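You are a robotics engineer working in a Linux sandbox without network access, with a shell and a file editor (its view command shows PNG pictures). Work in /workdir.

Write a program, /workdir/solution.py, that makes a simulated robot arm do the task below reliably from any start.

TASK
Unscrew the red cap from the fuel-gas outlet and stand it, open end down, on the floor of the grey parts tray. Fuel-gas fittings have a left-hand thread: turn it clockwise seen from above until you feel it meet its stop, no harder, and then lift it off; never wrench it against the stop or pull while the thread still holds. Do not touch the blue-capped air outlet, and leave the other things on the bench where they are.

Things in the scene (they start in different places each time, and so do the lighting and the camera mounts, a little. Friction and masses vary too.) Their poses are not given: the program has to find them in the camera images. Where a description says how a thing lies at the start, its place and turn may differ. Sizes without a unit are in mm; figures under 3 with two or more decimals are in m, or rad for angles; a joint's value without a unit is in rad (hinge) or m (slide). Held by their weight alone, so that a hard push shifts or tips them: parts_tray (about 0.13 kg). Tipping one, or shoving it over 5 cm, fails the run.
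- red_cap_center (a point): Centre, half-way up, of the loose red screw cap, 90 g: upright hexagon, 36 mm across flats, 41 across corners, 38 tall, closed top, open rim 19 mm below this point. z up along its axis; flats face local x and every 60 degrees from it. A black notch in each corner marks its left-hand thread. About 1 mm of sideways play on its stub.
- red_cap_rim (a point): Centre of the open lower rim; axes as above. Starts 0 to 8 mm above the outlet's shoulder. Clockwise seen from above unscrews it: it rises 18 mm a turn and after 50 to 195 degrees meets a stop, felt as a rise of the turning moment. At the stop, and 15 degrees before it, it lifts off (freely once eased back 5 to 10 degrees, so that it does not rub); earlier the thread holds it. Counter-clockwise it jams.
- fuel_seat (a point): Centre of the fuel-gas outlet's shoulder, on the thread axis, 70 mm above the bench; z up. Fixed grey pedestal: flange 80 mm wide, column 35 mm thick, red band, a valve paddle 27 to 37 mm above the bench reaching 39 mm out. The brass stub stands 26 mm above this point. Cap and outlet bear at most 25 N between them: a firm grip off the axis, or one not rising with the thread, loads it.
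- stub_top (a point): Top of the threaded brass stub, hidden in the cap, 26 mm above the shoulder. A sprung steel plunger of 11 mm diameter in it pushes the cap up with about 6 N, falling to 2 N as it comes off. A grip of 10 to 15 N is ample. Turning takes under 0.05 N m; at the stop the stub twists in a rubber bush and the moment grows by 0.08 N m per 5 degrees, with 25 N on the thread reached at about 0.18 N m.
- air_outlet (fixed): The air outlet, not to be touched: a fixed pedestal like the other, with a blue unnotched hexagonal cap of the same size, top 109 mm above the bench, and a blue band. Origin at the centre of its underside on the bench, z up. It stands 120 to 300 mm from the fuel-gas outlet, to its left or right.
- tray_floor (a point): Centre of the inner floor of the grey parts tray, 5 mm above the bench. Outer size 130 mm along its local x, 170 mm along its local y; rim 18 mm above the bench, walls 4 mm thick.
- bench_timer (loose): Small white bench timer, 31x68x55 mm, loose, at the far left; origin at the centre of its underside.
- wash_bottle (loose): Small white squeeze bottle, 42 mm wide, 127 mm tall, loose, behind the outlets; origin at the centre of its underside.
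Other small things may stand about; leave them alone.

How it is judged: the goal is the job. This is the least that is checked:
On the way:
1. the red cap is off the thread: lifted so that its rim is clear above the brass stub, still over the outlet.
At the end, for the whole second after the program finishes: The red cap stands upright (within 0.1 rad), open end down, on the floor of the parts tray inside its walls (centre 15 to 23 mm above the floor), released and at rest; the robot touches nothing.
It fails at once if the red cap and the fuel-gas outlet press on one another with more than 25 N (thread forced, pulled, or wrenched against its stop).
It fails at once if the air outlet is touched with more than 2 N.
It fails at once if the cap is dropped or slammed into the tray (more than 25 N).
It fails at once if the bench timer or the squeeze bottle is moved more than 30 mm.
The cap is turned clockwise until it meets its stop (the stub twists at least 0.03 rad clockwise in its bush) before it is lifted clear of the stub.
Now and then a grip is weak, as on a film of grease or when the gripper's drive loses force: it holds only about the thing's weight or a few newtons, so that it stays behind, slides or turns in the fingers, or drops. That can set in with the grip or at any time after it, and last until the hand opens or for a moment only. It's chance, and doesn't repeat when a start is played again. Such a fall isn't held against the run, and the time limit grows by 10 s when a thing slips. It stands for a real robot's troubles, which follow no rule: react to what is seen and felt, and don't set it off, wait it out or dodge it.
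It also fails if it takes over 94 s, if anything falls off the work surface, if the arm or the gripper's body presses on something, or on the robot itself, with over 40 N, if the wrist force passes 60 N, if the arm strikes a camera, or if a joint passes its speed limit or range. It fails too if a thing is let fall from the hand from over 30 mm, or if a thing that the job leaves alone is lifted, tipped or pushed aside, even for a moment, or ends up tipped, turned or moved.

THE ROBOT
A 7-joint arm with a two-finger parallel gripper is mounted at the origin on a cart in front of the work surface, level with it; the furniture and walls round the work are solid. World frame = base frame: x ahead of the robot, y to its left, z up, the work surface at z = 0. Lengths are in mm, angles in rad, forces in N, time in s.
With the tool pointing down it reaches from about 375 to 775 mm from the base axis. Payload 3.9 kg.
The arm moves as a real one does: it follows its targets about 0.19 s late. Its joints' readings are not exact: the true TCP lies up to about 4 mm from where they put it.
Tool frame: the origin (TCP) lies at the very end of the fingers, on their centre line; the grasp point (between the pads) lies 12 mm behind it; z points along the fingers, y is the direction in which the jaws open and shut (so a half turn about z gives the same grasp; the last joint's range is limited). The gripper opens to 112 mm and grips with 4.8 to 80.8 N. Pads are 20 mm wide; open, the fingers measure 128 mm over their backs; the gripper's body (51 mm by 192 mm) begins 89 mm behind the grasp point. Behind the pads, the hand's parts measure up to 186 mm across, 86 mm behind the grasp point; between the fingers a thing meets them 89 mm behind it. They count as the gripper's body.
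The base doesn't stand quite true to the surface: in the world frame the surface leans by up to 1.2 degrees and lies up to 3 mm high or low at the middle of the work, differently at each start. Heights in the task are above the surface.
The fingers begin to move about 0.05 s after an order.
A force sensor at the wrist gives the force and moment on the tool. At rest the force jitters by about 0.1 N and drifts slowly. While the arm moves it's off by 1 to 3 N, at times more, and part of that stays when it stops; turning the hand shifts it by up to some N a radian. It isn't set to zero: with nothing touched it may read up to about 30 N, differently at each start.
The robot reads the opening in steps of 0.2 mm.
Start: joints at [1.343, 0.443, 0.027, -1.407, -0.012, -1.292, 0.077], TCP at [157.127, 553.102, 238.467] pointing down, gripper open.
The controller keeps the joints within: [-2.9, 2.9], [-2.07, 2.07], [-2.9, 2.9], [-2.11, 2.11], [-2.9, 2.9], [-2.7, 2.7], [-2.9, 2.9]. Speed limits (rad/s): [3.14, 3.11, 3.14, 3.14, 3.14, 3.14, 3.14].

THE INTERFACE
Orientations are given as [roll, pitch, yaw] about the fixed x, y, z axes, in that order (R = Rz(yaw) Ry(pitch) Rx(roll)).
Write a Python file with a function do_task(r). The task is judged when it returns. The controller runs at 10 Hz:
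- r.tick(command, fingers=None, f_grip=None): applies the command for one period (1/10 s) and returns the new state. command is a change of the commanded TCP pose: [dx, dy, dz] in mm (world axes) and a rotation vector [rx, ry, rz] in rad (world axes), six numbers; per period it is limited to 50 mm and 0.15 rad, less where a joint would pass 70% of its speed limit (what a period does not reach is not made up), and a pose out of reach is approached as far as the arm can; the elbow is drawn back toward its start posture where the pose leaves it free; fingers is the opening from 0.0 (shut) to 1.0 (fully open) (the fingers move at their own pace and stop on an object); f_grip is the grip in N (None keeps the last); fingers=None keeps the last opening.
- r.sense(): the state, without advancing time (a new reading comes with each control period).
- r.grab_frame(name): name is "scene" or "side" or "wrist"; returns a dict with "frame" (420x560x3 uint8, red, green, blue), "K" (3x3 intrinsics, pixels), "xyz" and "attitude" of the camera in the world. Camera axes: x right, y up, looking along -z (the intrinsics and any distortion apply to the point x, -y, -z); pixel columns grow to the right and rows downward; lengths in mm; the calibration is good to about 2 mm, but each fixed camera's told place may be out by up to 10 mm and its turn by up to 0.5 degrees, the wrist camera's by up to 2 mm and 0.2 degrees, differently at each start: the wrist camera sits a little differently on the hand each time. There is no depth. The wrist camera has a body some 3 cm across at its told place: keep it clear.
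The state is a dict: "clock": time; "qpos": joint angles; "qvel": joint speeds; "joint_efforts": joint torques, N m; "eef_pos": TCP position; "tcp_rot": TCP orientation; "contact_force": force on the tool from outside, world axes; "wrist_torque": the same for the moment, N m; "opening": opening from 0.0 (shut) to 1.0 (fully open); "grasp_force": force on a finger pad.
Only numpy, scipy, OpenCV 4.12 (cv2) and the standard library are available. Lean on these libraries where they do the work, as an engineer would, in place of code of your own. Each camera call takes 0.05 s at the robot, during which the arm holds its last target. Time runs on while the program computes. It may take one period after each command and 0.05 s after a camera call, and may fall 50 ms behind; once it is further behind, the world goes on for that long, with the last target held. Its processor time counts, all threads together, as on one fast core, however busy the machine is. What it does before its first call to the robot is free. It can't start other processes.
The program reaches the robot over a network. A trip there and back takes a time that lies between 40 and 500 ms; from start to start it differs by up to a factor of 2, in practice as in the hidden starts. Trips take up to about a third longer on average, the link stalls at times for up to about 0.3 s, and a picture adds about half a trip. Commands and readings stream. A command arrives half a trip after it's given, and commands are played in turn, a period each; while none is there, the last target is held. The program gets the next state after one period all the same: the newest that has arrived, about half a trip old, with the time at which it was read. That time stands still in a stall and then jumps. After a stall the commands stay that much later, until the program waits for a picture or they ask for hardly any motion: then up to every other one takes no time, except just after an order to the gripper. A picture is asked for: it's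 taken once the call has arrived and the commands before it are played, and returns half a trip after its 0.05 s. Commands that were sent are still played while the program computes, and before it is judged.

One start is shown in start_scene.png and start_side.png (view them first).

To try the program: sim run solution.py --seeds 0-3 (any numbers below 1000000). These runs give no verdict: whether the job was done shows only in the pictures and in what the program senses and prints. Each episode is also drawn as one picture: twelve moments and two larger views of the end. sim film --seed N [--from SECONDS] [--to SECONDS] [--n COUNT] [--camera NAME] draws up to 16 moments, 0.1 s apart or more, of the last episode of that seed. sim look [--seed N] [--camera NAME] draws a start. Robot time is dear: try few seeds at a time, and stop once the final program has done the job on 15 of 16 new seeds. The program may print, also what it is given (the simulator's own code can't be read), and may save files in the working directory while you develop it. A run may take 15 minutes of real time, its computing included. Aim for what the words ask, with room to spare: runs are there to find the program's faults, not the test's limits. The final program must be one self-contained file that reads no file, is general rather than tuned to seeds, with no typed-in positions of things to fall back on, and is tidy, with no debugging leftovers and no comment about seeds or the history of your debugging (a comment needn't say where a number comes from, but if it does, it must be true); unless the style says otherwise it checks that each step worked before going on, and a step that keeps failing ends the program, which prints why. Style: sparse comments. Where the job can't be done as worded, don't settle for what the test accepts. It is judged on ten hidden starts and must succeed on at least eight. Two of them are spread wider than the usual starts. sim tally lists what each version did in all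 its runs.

View /workdir/start_scene.png

View /workdir/start_side.png

```bash
cd /workdir; ls -la; sim --help; sim run --help; sim look --help; sim film --help; nproc
```

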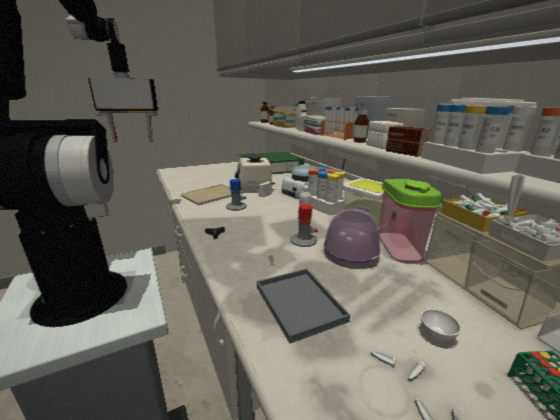

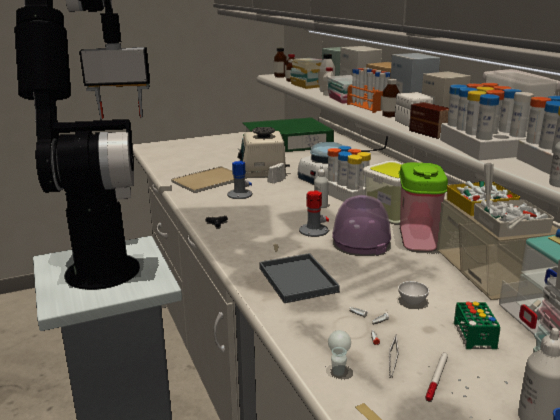

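```text
total 724
drwxr-xr-x  3 agent agent   4096 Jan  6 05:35 .
drwxr-xr-x 23 root  root    4096 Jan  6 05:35 ..
drwxr-xr-x  2 agent agent   4096 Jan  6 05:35 pics
-rw-r--r--  1 agent agent 374238 Jan  1  1970 start_scene.png
-rw-r--r--  1 agent agent 349276 Jan  1  1970 start_side.png
usage: sim [-h] {run,look,film,tally} ...

positional arguments:
  {run,look,film,tally}

options:
  -h, --help            show this help message and exit
usage: sim run [-h] [--seeds SEEDS] [--film] program

positional arguments:
  program

options:
  -h, --help     show this help message and exit
  --seeds SEEDS
  --film
usage: sim look [-h] [--seed SEED] [--camera CAMERA]

options:
  -h, --help       show this help message and exit
  --seed SEED
  --camera CAMERA
usage: sim film [-h] [--seed SEED] [--from START] [--to STOP] [--n N]
                [--camera CAMERA]

options:
  -h, --help       show this help message and exit
  --seed SEED
  --from START
  --to STOP
  --n N
  --camera CAMERA
4
```

```bash
cd /workdir; for s in 1 2 3 4 5 6; do sim look --seed $s; done; sim look --seed 1 --camera wrist; ls pics; sim tally; python3 -c "import cv2,scipy,sys;print(cv2.__version__,scipy.__version__,sys.version)"; python3 -c "import matplotlib"
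```

```text
picture: /workdir/pics/look_1.png
picture: /workdir/pics/look_2.png
picture: /workdir/pics/look_3.png
picture: /workdir/pics/look_4.png
picture: /workdir/pics/look_5.png
picture: /workdir/pics/look_6.png
picture: /workdir/pics/look_7.png
look_1.png
look_2.png
look_3.png
look_4.png
look_5.png
look_6.png
look_7.png
no runs yet
4.12.0 1.16.1 3.13.15 (main, Aug  5 2026, 12:25:43) [GCC 15.3.0]
Traceback (most recent call last):
  File "<string>", line 1, in <module>
    import matplotlib
ModuleNotFoundError: No module named 'matplotlib'
```

```bash
cd /workdir; python3 -c "
import cv2,numpy as np
I=[cv2.imread(f'pics/look_{i}.png') for i in range(1,8)]
print([i.shape for i in I])
"
```

View /workdir/pics/look_1.png

View /workdir/pics/look_7.png

```text
[(420, 560, 3), (420, 560, 3), (420, 560, 3), (420, 560, 3), (420, 560, 3), (420, 560, 3), (420, 560, 3)]
```

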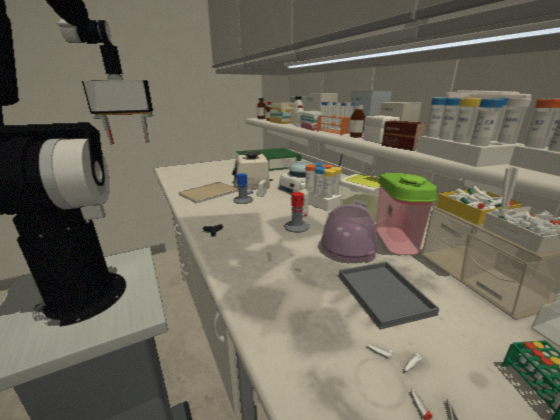

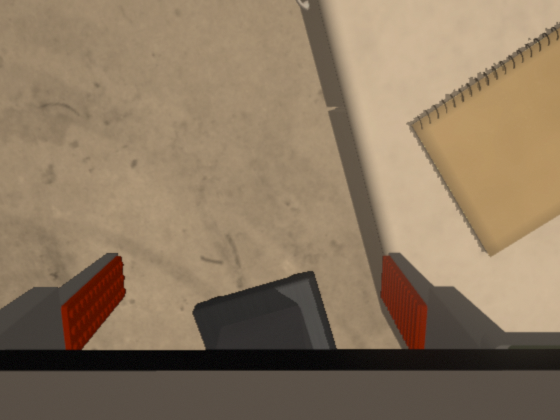

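```bash
cd /workdir; python3 -c "
import cv2,numpy as np
I=[cv2.imread(f'pics/look_{i}.png') for i in range(1,7)]
cv2.imwrite('m.png',np.vstack([np.hstack(I[:3]),np.hstack(I[3:])]))
"
mkdir -p d
cat > p0.py <<'E'
import numpy as np, pickle, time
np.set_printoptions(precision=4,suppress=True)
def do_task(r):
    s=r.sense(); print(s)
    for n in ('scene','side','wrist'):
        f=r.grab_frame(n); print(n,{k:v for k,v in f.items() if k!='frame'}, r.sense()['clock'])
    for i in range(5):
        s=r.tick([0]*6); print(s['clock'],s['contact_force'],s['wrist_torque'])
E
sim run p0.py --seeds 1
```

View /workdir/m.png

```text
seed 1: ran (2.32 s)
  peaks (forces smoothed over 0.04 s; joint_speed as a share of its limit): {'wrist_N': 0.15, 'joint_speed': 0.0}
  printed:
    {'clock': 0.0, 'qpos': array([ 1.3429,  0.4435,  0.0275, -1.408 , -0.0121, -1.2916,  0.077 ]), 'qvel': array([-0.0027, -0.0002,  0.0034,  0.0029,  0.002 ,  0.0018,  0.0013]), 'joint_efforts': array([ -0.5821, -40.7868,  -1.7076,  17.8446,  -0.7476,   0.0134,
             0.0186]), 'eef_pos': array([156.9506, 552.7846, 237.8221]), 'tcp_rot': array([-3.1415,  0.0014,  1.2941]), 'contact_force': array([ 0.9518, -6.4671, -2.8818]), 'wrist_torque': array([-0.0702,  0.0139, -0.0702]), 'grasp_force': 0.0, 'opening': 1.0000089206066012}
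    scene {'K': array([[280.4105,   0.    , 279.9626],
           [  0.    , 280.4105, 207.5291],
           [  0.    ,   0.    ,   1.    ]]), 'xyz': array([ 158.0925, -633.3085,  409.6933]), 'attitude': array([ 1.1715,  0.0171, -0.4926])} 0.1167
    side {'K': array([[573.1944,   0.    , 281.5686],
           [  0.    , 573.1944, 201.7023],
           [  0.    ,   0.    ,   1.    ]]), 'xyz': array([  -92.723 , -1275.732 ,   658.1319]), 'attitude': array([ 1.1788,  0.0259, -0.4359])} 0.2833
    wrist {'K': array([[459.8077,   0.    , 278.7636],
           [  0.    , 459.8077, 215.3137],
           [  0.    ,   0.    ,   1.    ]]), 'xyz': array([186.4127, 617.7417, 428.0498]), 'attitude': array([-0.2349,  0.0004, -0.2772])} 0.4333
    0.5333 [ 0.606  -6.2255 -2.7358] [-0.0801  0.0199 -0.0725]
    0.6333 [ 0.9666 -6.4755 -2.9739] [-0.0821  0.0255 -0.0775]
    0.7333 [ 1.0012 -6.5296 -2.8915] [-0.0738  0.023  -0.08  ]
    0.8333 [ 0.9888 -6.5095 -2.8069] [-0.0682  0.0274 -0.0678]
    0.9333 [ 0.9328 -6.4035 -2.9075] [-0.0666  0.0217 -0.0786]
seed 1 drawn, picture: /workdir/pics/film_1_1.png
1 run
```

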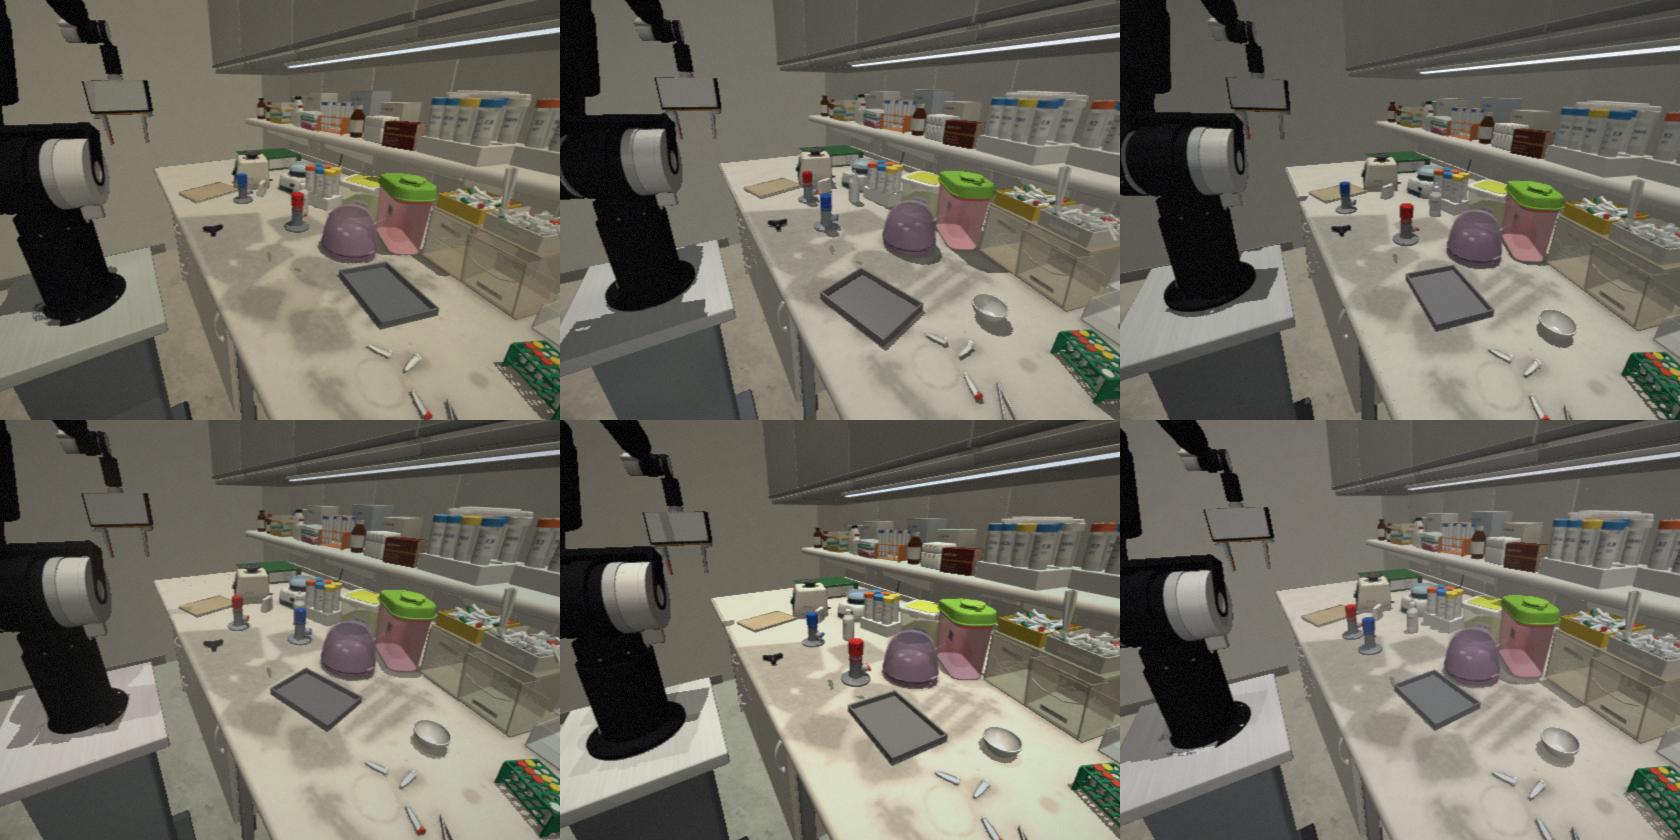

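```bash
cd /workdir; cat > p1.py <<'E'
import numpy as np, pickle, time, cv2
from scipy.spatial.transform import Rotation as Rot
np.set_printoptions(precision=3,suppress=True)
def down(y): return Rot.from_euler('xyz',[np.pi,0,y])
def hit(f,uv,z):
    d=np.linalg.solve(f['K'],[uv[0],uv[1],1])*[1,-1,-1]
    d=Rot.from_euler('xyz',f['attitude']).apply(d)
    return f['xyz']+d*(z-f['xyz'][2])/d[2]
def do_task(r):
    s=r.sense(); D=[]
    st={'p':s['eef_pos'].copy(),'R':Rot.from_euler('xyz',s['tcp_rot'])}
    def g(n):
        f=r.grab_frame(n); f['s']=r.sense(); f['n']=n; D.append(f); return f
    def go(p,y):
        dp=np.array(p)-st['p']; dr=(down(y)*st['R'].inv()).as_rotvec()
        n=int(max(np.linalg.norm(dp)/25,np.linalg.norm(dr)/.09,4))+1
        for w in np.diff((1-np.cos(np.linspace(0,np.pi,n+1)))/2): r.tick(np.r_[dp,dr]*w)
        st['p']=np.array(p,float); st['R']=down(y)
        for i in range(6): s=r.tick([0]*6)
        print(s['clock'],s['eef_pos']-p,s['tcp_rot'],y,s['qpos'],s['contact_force'],s['wrist_torque'])
    g('scene'); f=g('side')
    h=cv2.cvtColor(f['frame'],cv2.COLOR_RGB2HSV)
    m=(((h[...,0]<6)|(h[...,0]>172))&(h[...,1]>170)&(h[...,2]>50)).astype(np.uint8)
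    n,l,S,C=cv2.connectedComponentsWithStats(m)
    c=[(S[i,4],hit(f,C[i],90)) for i in range(1,n)]
    c=[x for x in c if 300<x[1][0]<750 and -200<x[1][1]<500]
    c=max(c,key=lambda x:x[0])[1]; print(c)
    go([480,150,300],0); g('wrist')
    go([450,-220,260],0); g('wrist')
    go([c[0],c[1],200],-1.2); f=g('wrist')
    h=cv2.cvtColor(f['frame'],cv2.COLOR_RGB2HSV)
    m=(((h[...,0]<6)|(h[...,0]>172))&(h[...,1]>150)&(h[...,2]>50)).astype(np.uint8); m[:,:140]=0; m[:,370:]=0
    n,l,S,C=cv2.connectedComponentsWithStats(m); c=hit(f,C[1+S[1:,4].argmax()],105); print(c)
    for y in (-1.2,0.37,1.94):
        go([c[0],c[1],140],y); g('wrist')
    g('scene');g('side')
    for i in range(10): r.tick([0]*6,fingers=.5)
    g('wrist')
    pickle.dump(D,open('d/a_%d.pk'%int(D[0]['xyz'][0]*100),'wb'))
E
sim run p1.py --seeds 1-3; ls d
cat > mont.py <<'E'
import pickle,sys,cv2,numpy as np
rows=[]
for fn in sys.argv[1:]:
    rows+= [f['frame'][...,::-1] for f in pickle.load(open(fn,'rb'))][1:]
while len(rows)%3: rows.append(rows[0]*0)
cv2.imwrite('m.png',np.vstack([np.hstack(rows[i:i+3]) for i in range(0,len(rows),3)]))
E
python3 mont.py $(ls d/a_*|head -1)
```

View /workdir/m.png

```text
seed 1: ran (16.78 s)
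  peaks (forces smoothed over 0.04 s; joint_speed as a share of its limit): {'wrist_N': 1.1, 'joint_speed': 0.59}
  printed:
    [584.402  51.714  90.   ]
    2.9833 [ 0.663  1.164 -0.233] [-3.141 -0.    -0.   ] 0 [ 0.598  0.332 -0.296 -1.441  0.097 -1.382  0.299] [-1.526 -6.203 -2.944] [-0.023  0.046 -0.101]
    5.25 [0.837 1.536 0.456] [-3.139 -0.002  0.002] 0 [-0.168  0.343 -0.28  -1.529  0.1   -1.283 -0.463] [-1.159 -5.93  -3.164] [-0.017  0.044 -0.092]
    7.4167 [0.296 2.573 1.247] [-3.139 -0.001 -1.196] -1.2 [ 0.284  0.542 -0.2   -1.382  0.108 -1.226  1.272] [-1.924 -4.504 -2.917] [ 0.042  0.024 -0.038]
    [585.935  67.013 105.   ]
    8.6833 [-0.098  1.416  0.144] [ 3.14  -0.001 -1.198] -1.2 [ 0.261  0.585 -0.122 -1.469  0.074 -1.094  1.323] [-1.761 -4.428 -2.952] [ 0.016  0.02  -0.034]
    11.25 [-0.975 -1.227  0.897] [ 3.14  -0.     0.369] 0.37 [ 0.051  0.522  0.189 -1.547 -0.108 -1.082 -0.103] [-0.285 -6.608 -2.772] [-0.039  0.056 -0.119]
    13.8167 [-0.564  0.008 -0.517] [-3.14  -0.002  1.94 ] 1.94 [-0.033  0.513  0.31  -1.571 -0.169 -1.086 -1.62 ] [ 2.163 -5.552 -3.442] [-0.092 -0.005 -0.023]
seed 2: ran (17.54 s)
  peaks (forces smoothed over 0.04 s; joint_speed as a share of its limit): {'wrist_N': 1.31, 'joint_speed': 0.48}
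  printed:
    [529.019 393.554  90.   ]
    2.9083 [ 0.901  1.201 -0.416] [ 3.141 -0.    -0.   ] 0 [ 0.596  0.332 -0.293 -1.441  0.096 -1.383  0.3  ] [-1.161 -2.652 -9.984] [ 0.169 -0.027 -0.006]
    5.1417 [0.913 1.342 0.402] [-3.14  -0.002  0.002] 0 [-0.17   0.342 -0.278 -1.529  0.099 -1.283 -0.462] [-1.03  -3.05  -9.517] [ 0.153 -0.027 -0.002]
    8.3667 [-0.776  1.693  1.007] [-3.141 -0.001 -1.197] -1.2 [ 0.707  0.656 -0.01  -1.16   0.005 -1.325  1.895] [-1.588 -2.342 -9.628] [ 0.057 -0.166  0.03 ]
    [503.404 333.513 105.   ]
    9.6083 [ 0.516 -0.072  0.516] [ 3.141 -0.002 -1.2  ] -1.2 [ 0.667  0.591 -0.027 -1.442  0.014 -1.11   1.838] [-1.547 -2.484 -9.552] [ 0.056 -0.163  0.027]
    12.2333 [ 0.183 -0.802  2.325] [ 3.141 -0.003  0.369] 0.37 [ 0.496  0.543  0.232 -1.509 -0.135 -1.103  0.387] [-0.047 -3.157 -9.531] [ 0.177  0.032 -0.02 ]
    14.7583 [-0.064  0.04  -0.113] [-3.141 -0.001  1.94 ] 1.94 [ 0.428  0.538  0.331 -1.53  -0.186 -1.106 -1.14 ] [-0.13  -2.048 -9.778] [-0.026  0.14  -0.026]
seed 3: ran (16.42 s)
  peaks (forces smoothed over 0.04 s; joint_speed as a share of its limit): {'wrist_N': 1.11, 'joint_speed': 0.57}
  printed:
    [494.26   13.111  90.   ]
    2.9167 [ 0.875  1.219 -0.441] [ 3.141 -0.     0.   ] 0 [ 0.595  0.332 -0.293 -1.441  0.095 -1.382  0.3  ] [ 3.2   -0.733 -0.082] [-0.021 -0.046  0.007]
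    5.1417 [0.98  1.243 0.319] [-3.14  -0.002  0.002] 0 [-0.171  0.342 -0.277 -1.529  0.098 -1.283 -0.462] [ 3.376 -0.708  0.184] [-0.022 -0.045  0.001]
    7.2583 [0.206 2.622 0.941] [-3.141 -0.    -1.196] -1.2 [ 0.292  0.368 -0.241 -1.654  0.095 -1.13   1.222] [ 2.98  -0.967 -0.066] [-0.007 -0.032  0.013]
    [496.553  30.761 105.   ]
    8.5417 [-0.003  1.688  0.337] [ 3.141  0.    -1.199] -1.2 [ 0.27   0.424 -0.17  -1.741  0.084 -0.985  1.268] [ 2.716 -1.178 -0.047] [-0.012 -0.038  0.031]
    11.0583 [-1.391 -0.939 -0.036] [3.141 0.001 0.37 ] 0.37 [ 0.057  0.365  0.106 -1.805 -0.047 -0.975 -0.187] [ 2.933 -0.278  0.439] [-0.007 -0.041 -0.002]
    13.6 [-0.947 -0.108 -0.181] [-3.141 -0.001  1.94 ] 1.94 [-0.025  0.351  0.211 -1.826 -0.086 -0.975 -1.718] [ 2.715  0.057 -0.767] [-0.004 -0.02  -0.027]
seed 1 drawn, picture: /workdir/pics/film_4_1.png
seed 2 drawn, picture: /workdir/pics/film_4_2.png
seed 3 drawn, picture: /workdir/pics/film_4_3.png
3 run
a_12609.pk
a_13030.pk
a_15809.pk
```

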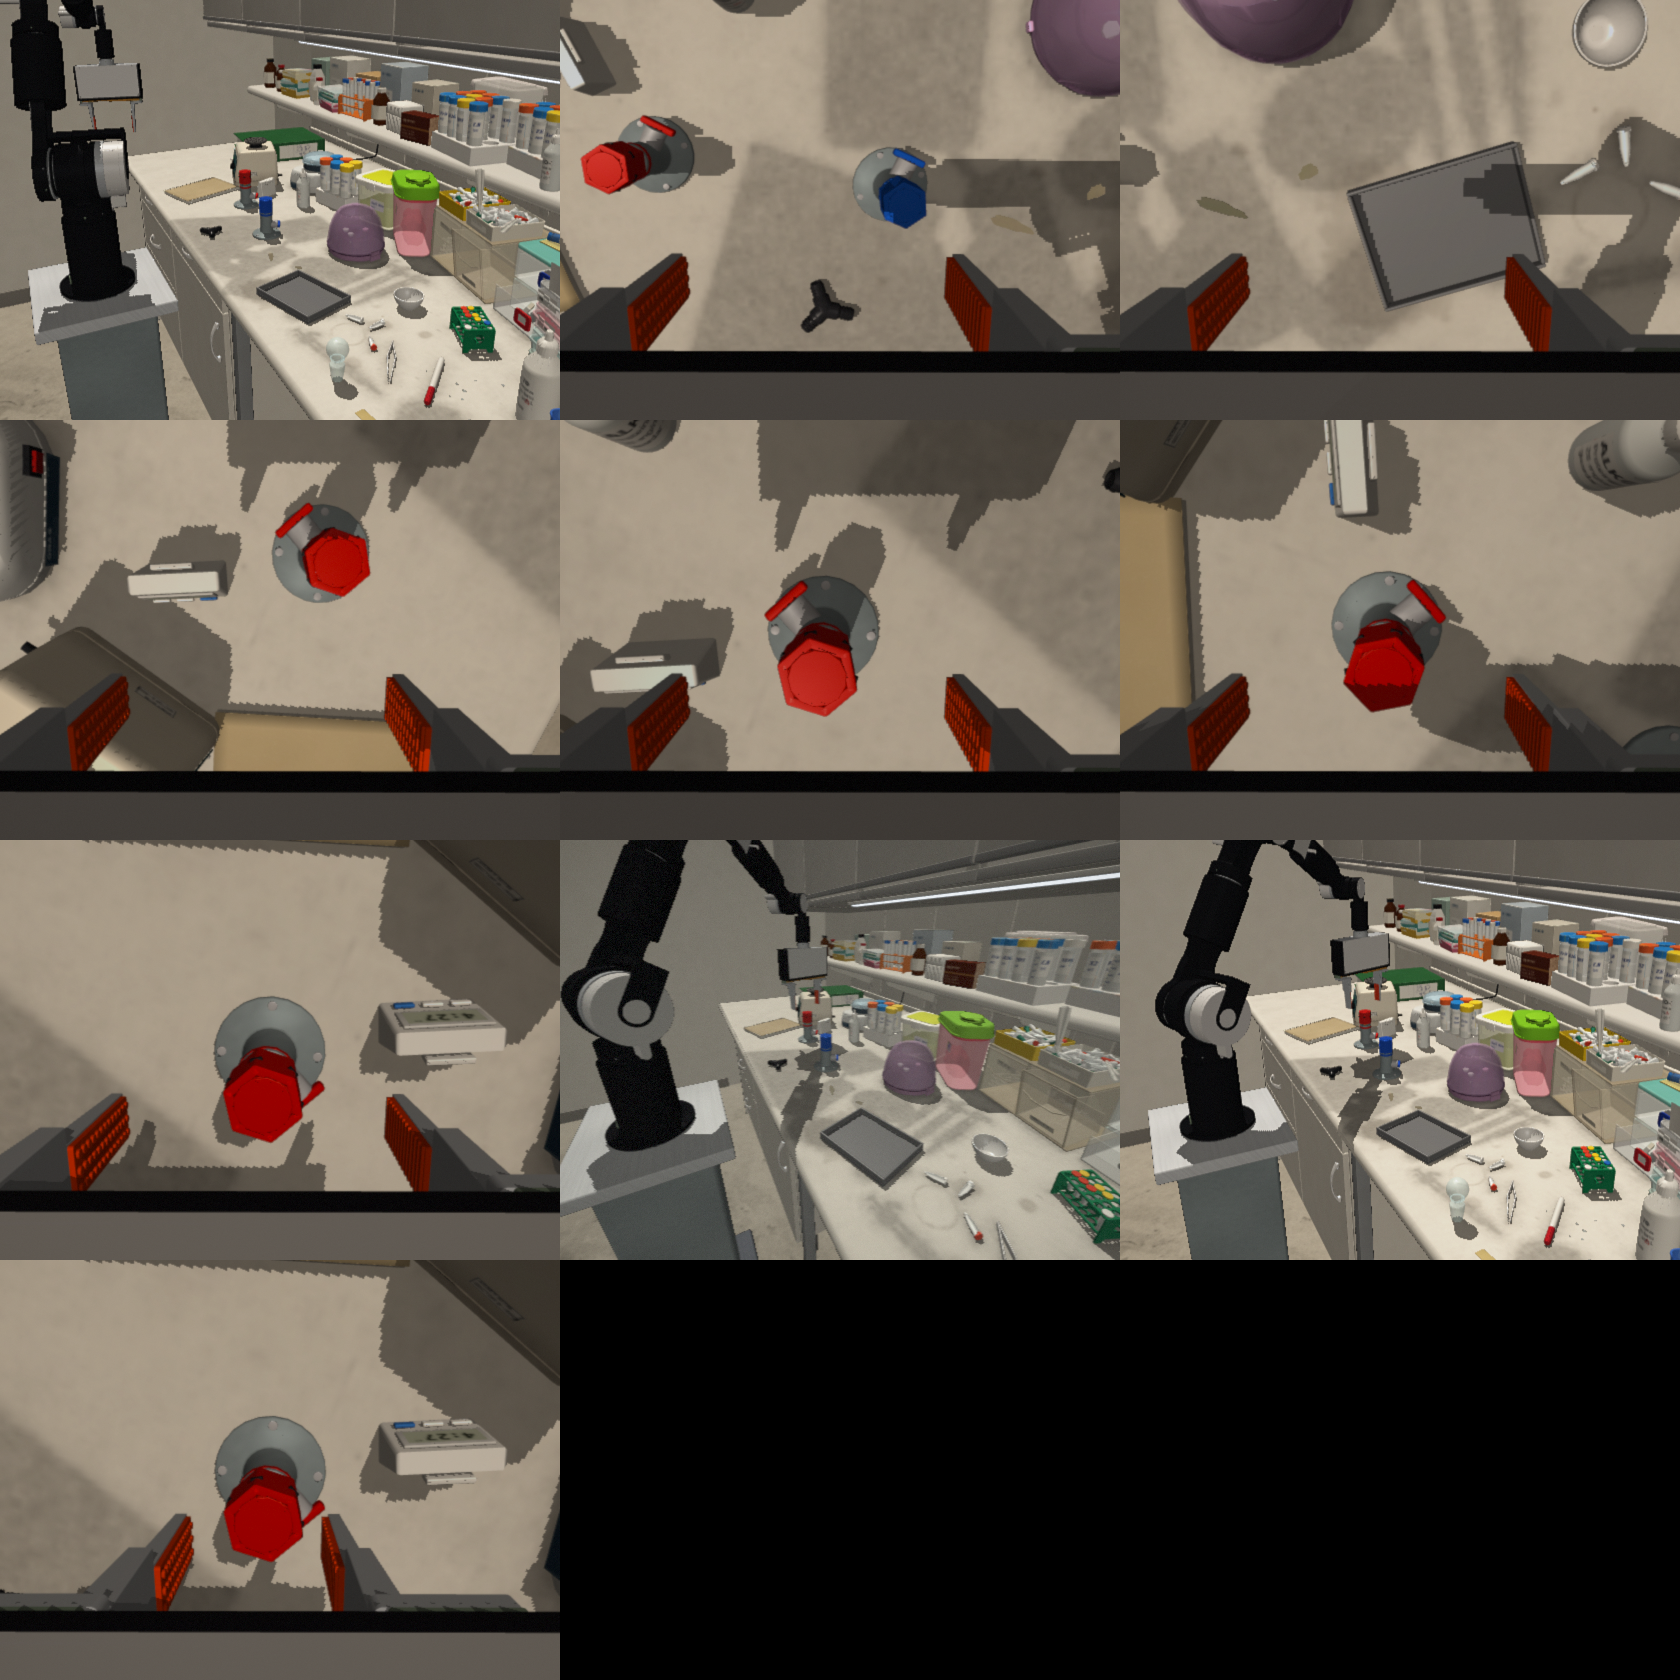

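```bash
cd /workdir; cat > z.py <<'E'
import pickle,glob,cv2,numpy as np
from scipy.spatial.transform import Rotation as Rot
np.set_printoptions(precision=4,suppress=True)
R=[]
for fn in sorted(glob.glob('d/a_*')):
    D=pickle.load(open(fn,'rb'))
    R.append(np.hstack([cv2.resize(D[i]['frame'][170:320,190:340,::-1],(420,420),interpolation=cv2.INTER_CUBIC) for i in (5,6,7)]+[D[3]['frame'][...,::-1]]))
    for f in D:
        if f['n']=='wrist':
            T=Rot.from_euler('xyz',f['s']['tcp_rot'])
            print(T.inv().apply(f['xyz']-f['s']['eef_pos']),(T.inv()*Rot.from_euler('xyz',f['attitude'])).as_euler('xyz'))
    h=cv2.cvtColor(D[7]['frame'],cv2.COLOR_RGB2HSV);print(D[7]['K'],D[7]['frame'][255,265],h[255,265],h[300,100],h[300,410],D[7]['frame'][300,410])
cv2.imwrite('m.png',np.vstack(R))
E
python3 z.py
```

View /workdir/m.png

```text
[  69.8172   10.7699 -190.216 ] [ 2.9078 -0.0007  1.5716]
[  69.7188   10.2454 -190.6826] [ 2.9087 -0.001   1.5711]
[  71.131    10.6728 -190.4789] [ 2.9083 -0.0004  1.5725]
[  70.3172   10.484  -190.3716] [ 2.9087 -0.0004  1.5708]
[  70.2007   10.8786 -189.777 ] [ 2.9072 -0.0001  1.5716]
[  70.196    10.5902 -189.7477] [ 2.908  -0.0011  1.5714]
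[  70.2622   10.5868 -190.3432] [ 2.9081 -0.0003  1.5714]
[[459.8077   0.     278.7636]
 [  0.     459.8077 215.3137]
 [  0.       0.       1.    ]] [152   0   0] [  0 255 152] [  6 246  55] [  5 255  64] [64 10  0]
[  69.7791   10.7914 -190.3197] [ 2.9079 -0.0008  1.5715]
[  69.7811   10.2693 -190.6374] [ 2.9087 -0.001   1.5712]
[  69.5164   10.3967 -191.2695] [ 2.908  -0.0026  1.5698]
[  69.9966   10.5168 -190.6015] [ 2.9079 -0.0011  1.5711]
[  69.884    10.8109 -189.5089] [ 2.9064 -0.0006  1.5716]
[  70.2476   10.3795 -189.5482] [ 2.9084 -0.0014  1.5714]
[  70.2738   10.5692 -190.2941] [ 2.9081 -0.0004  1.5713]
[[459.8077   0.     278.7636]
 [  0.     459.8077 215.3137]
 [  0.       0.       1.    ]] [120  10   2] [  2 251 120] [  7 255 117] [  8 255 114] [114  31   0]
[  69.7807   10.8252 -190.3641] [ 2.908  -0.0008  1.5716]
[  69.678    10.1897 -190.7081] [ 2.9088 -0.0011  1.5711]
[  69.6218   10.872  -190.7257] [ 2.9079 -0.0011  1.5704]
[  69.9557   10.5018 -190.8767] [ 2.9082 -0.0012  1.5708]
[  69.9504   10.916  -189.4686] [ 2.9066 -0.0005  1.5717]
[  70.2322   10.4859 -189.6821] [ 2.9085 -0.0014  1.5713]
[  70.2677   10.5661 -190.3243] [ 2.9081 -0.0003  1.5713]
[[459.8077   0.     278.7636]
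 [  0.     459.8077 215.3137]
 [  0.       0.       1.    ]] [225  16   0] [  2 255 225] [  6 255 122] [  6 196 120] [120  45  28]
```

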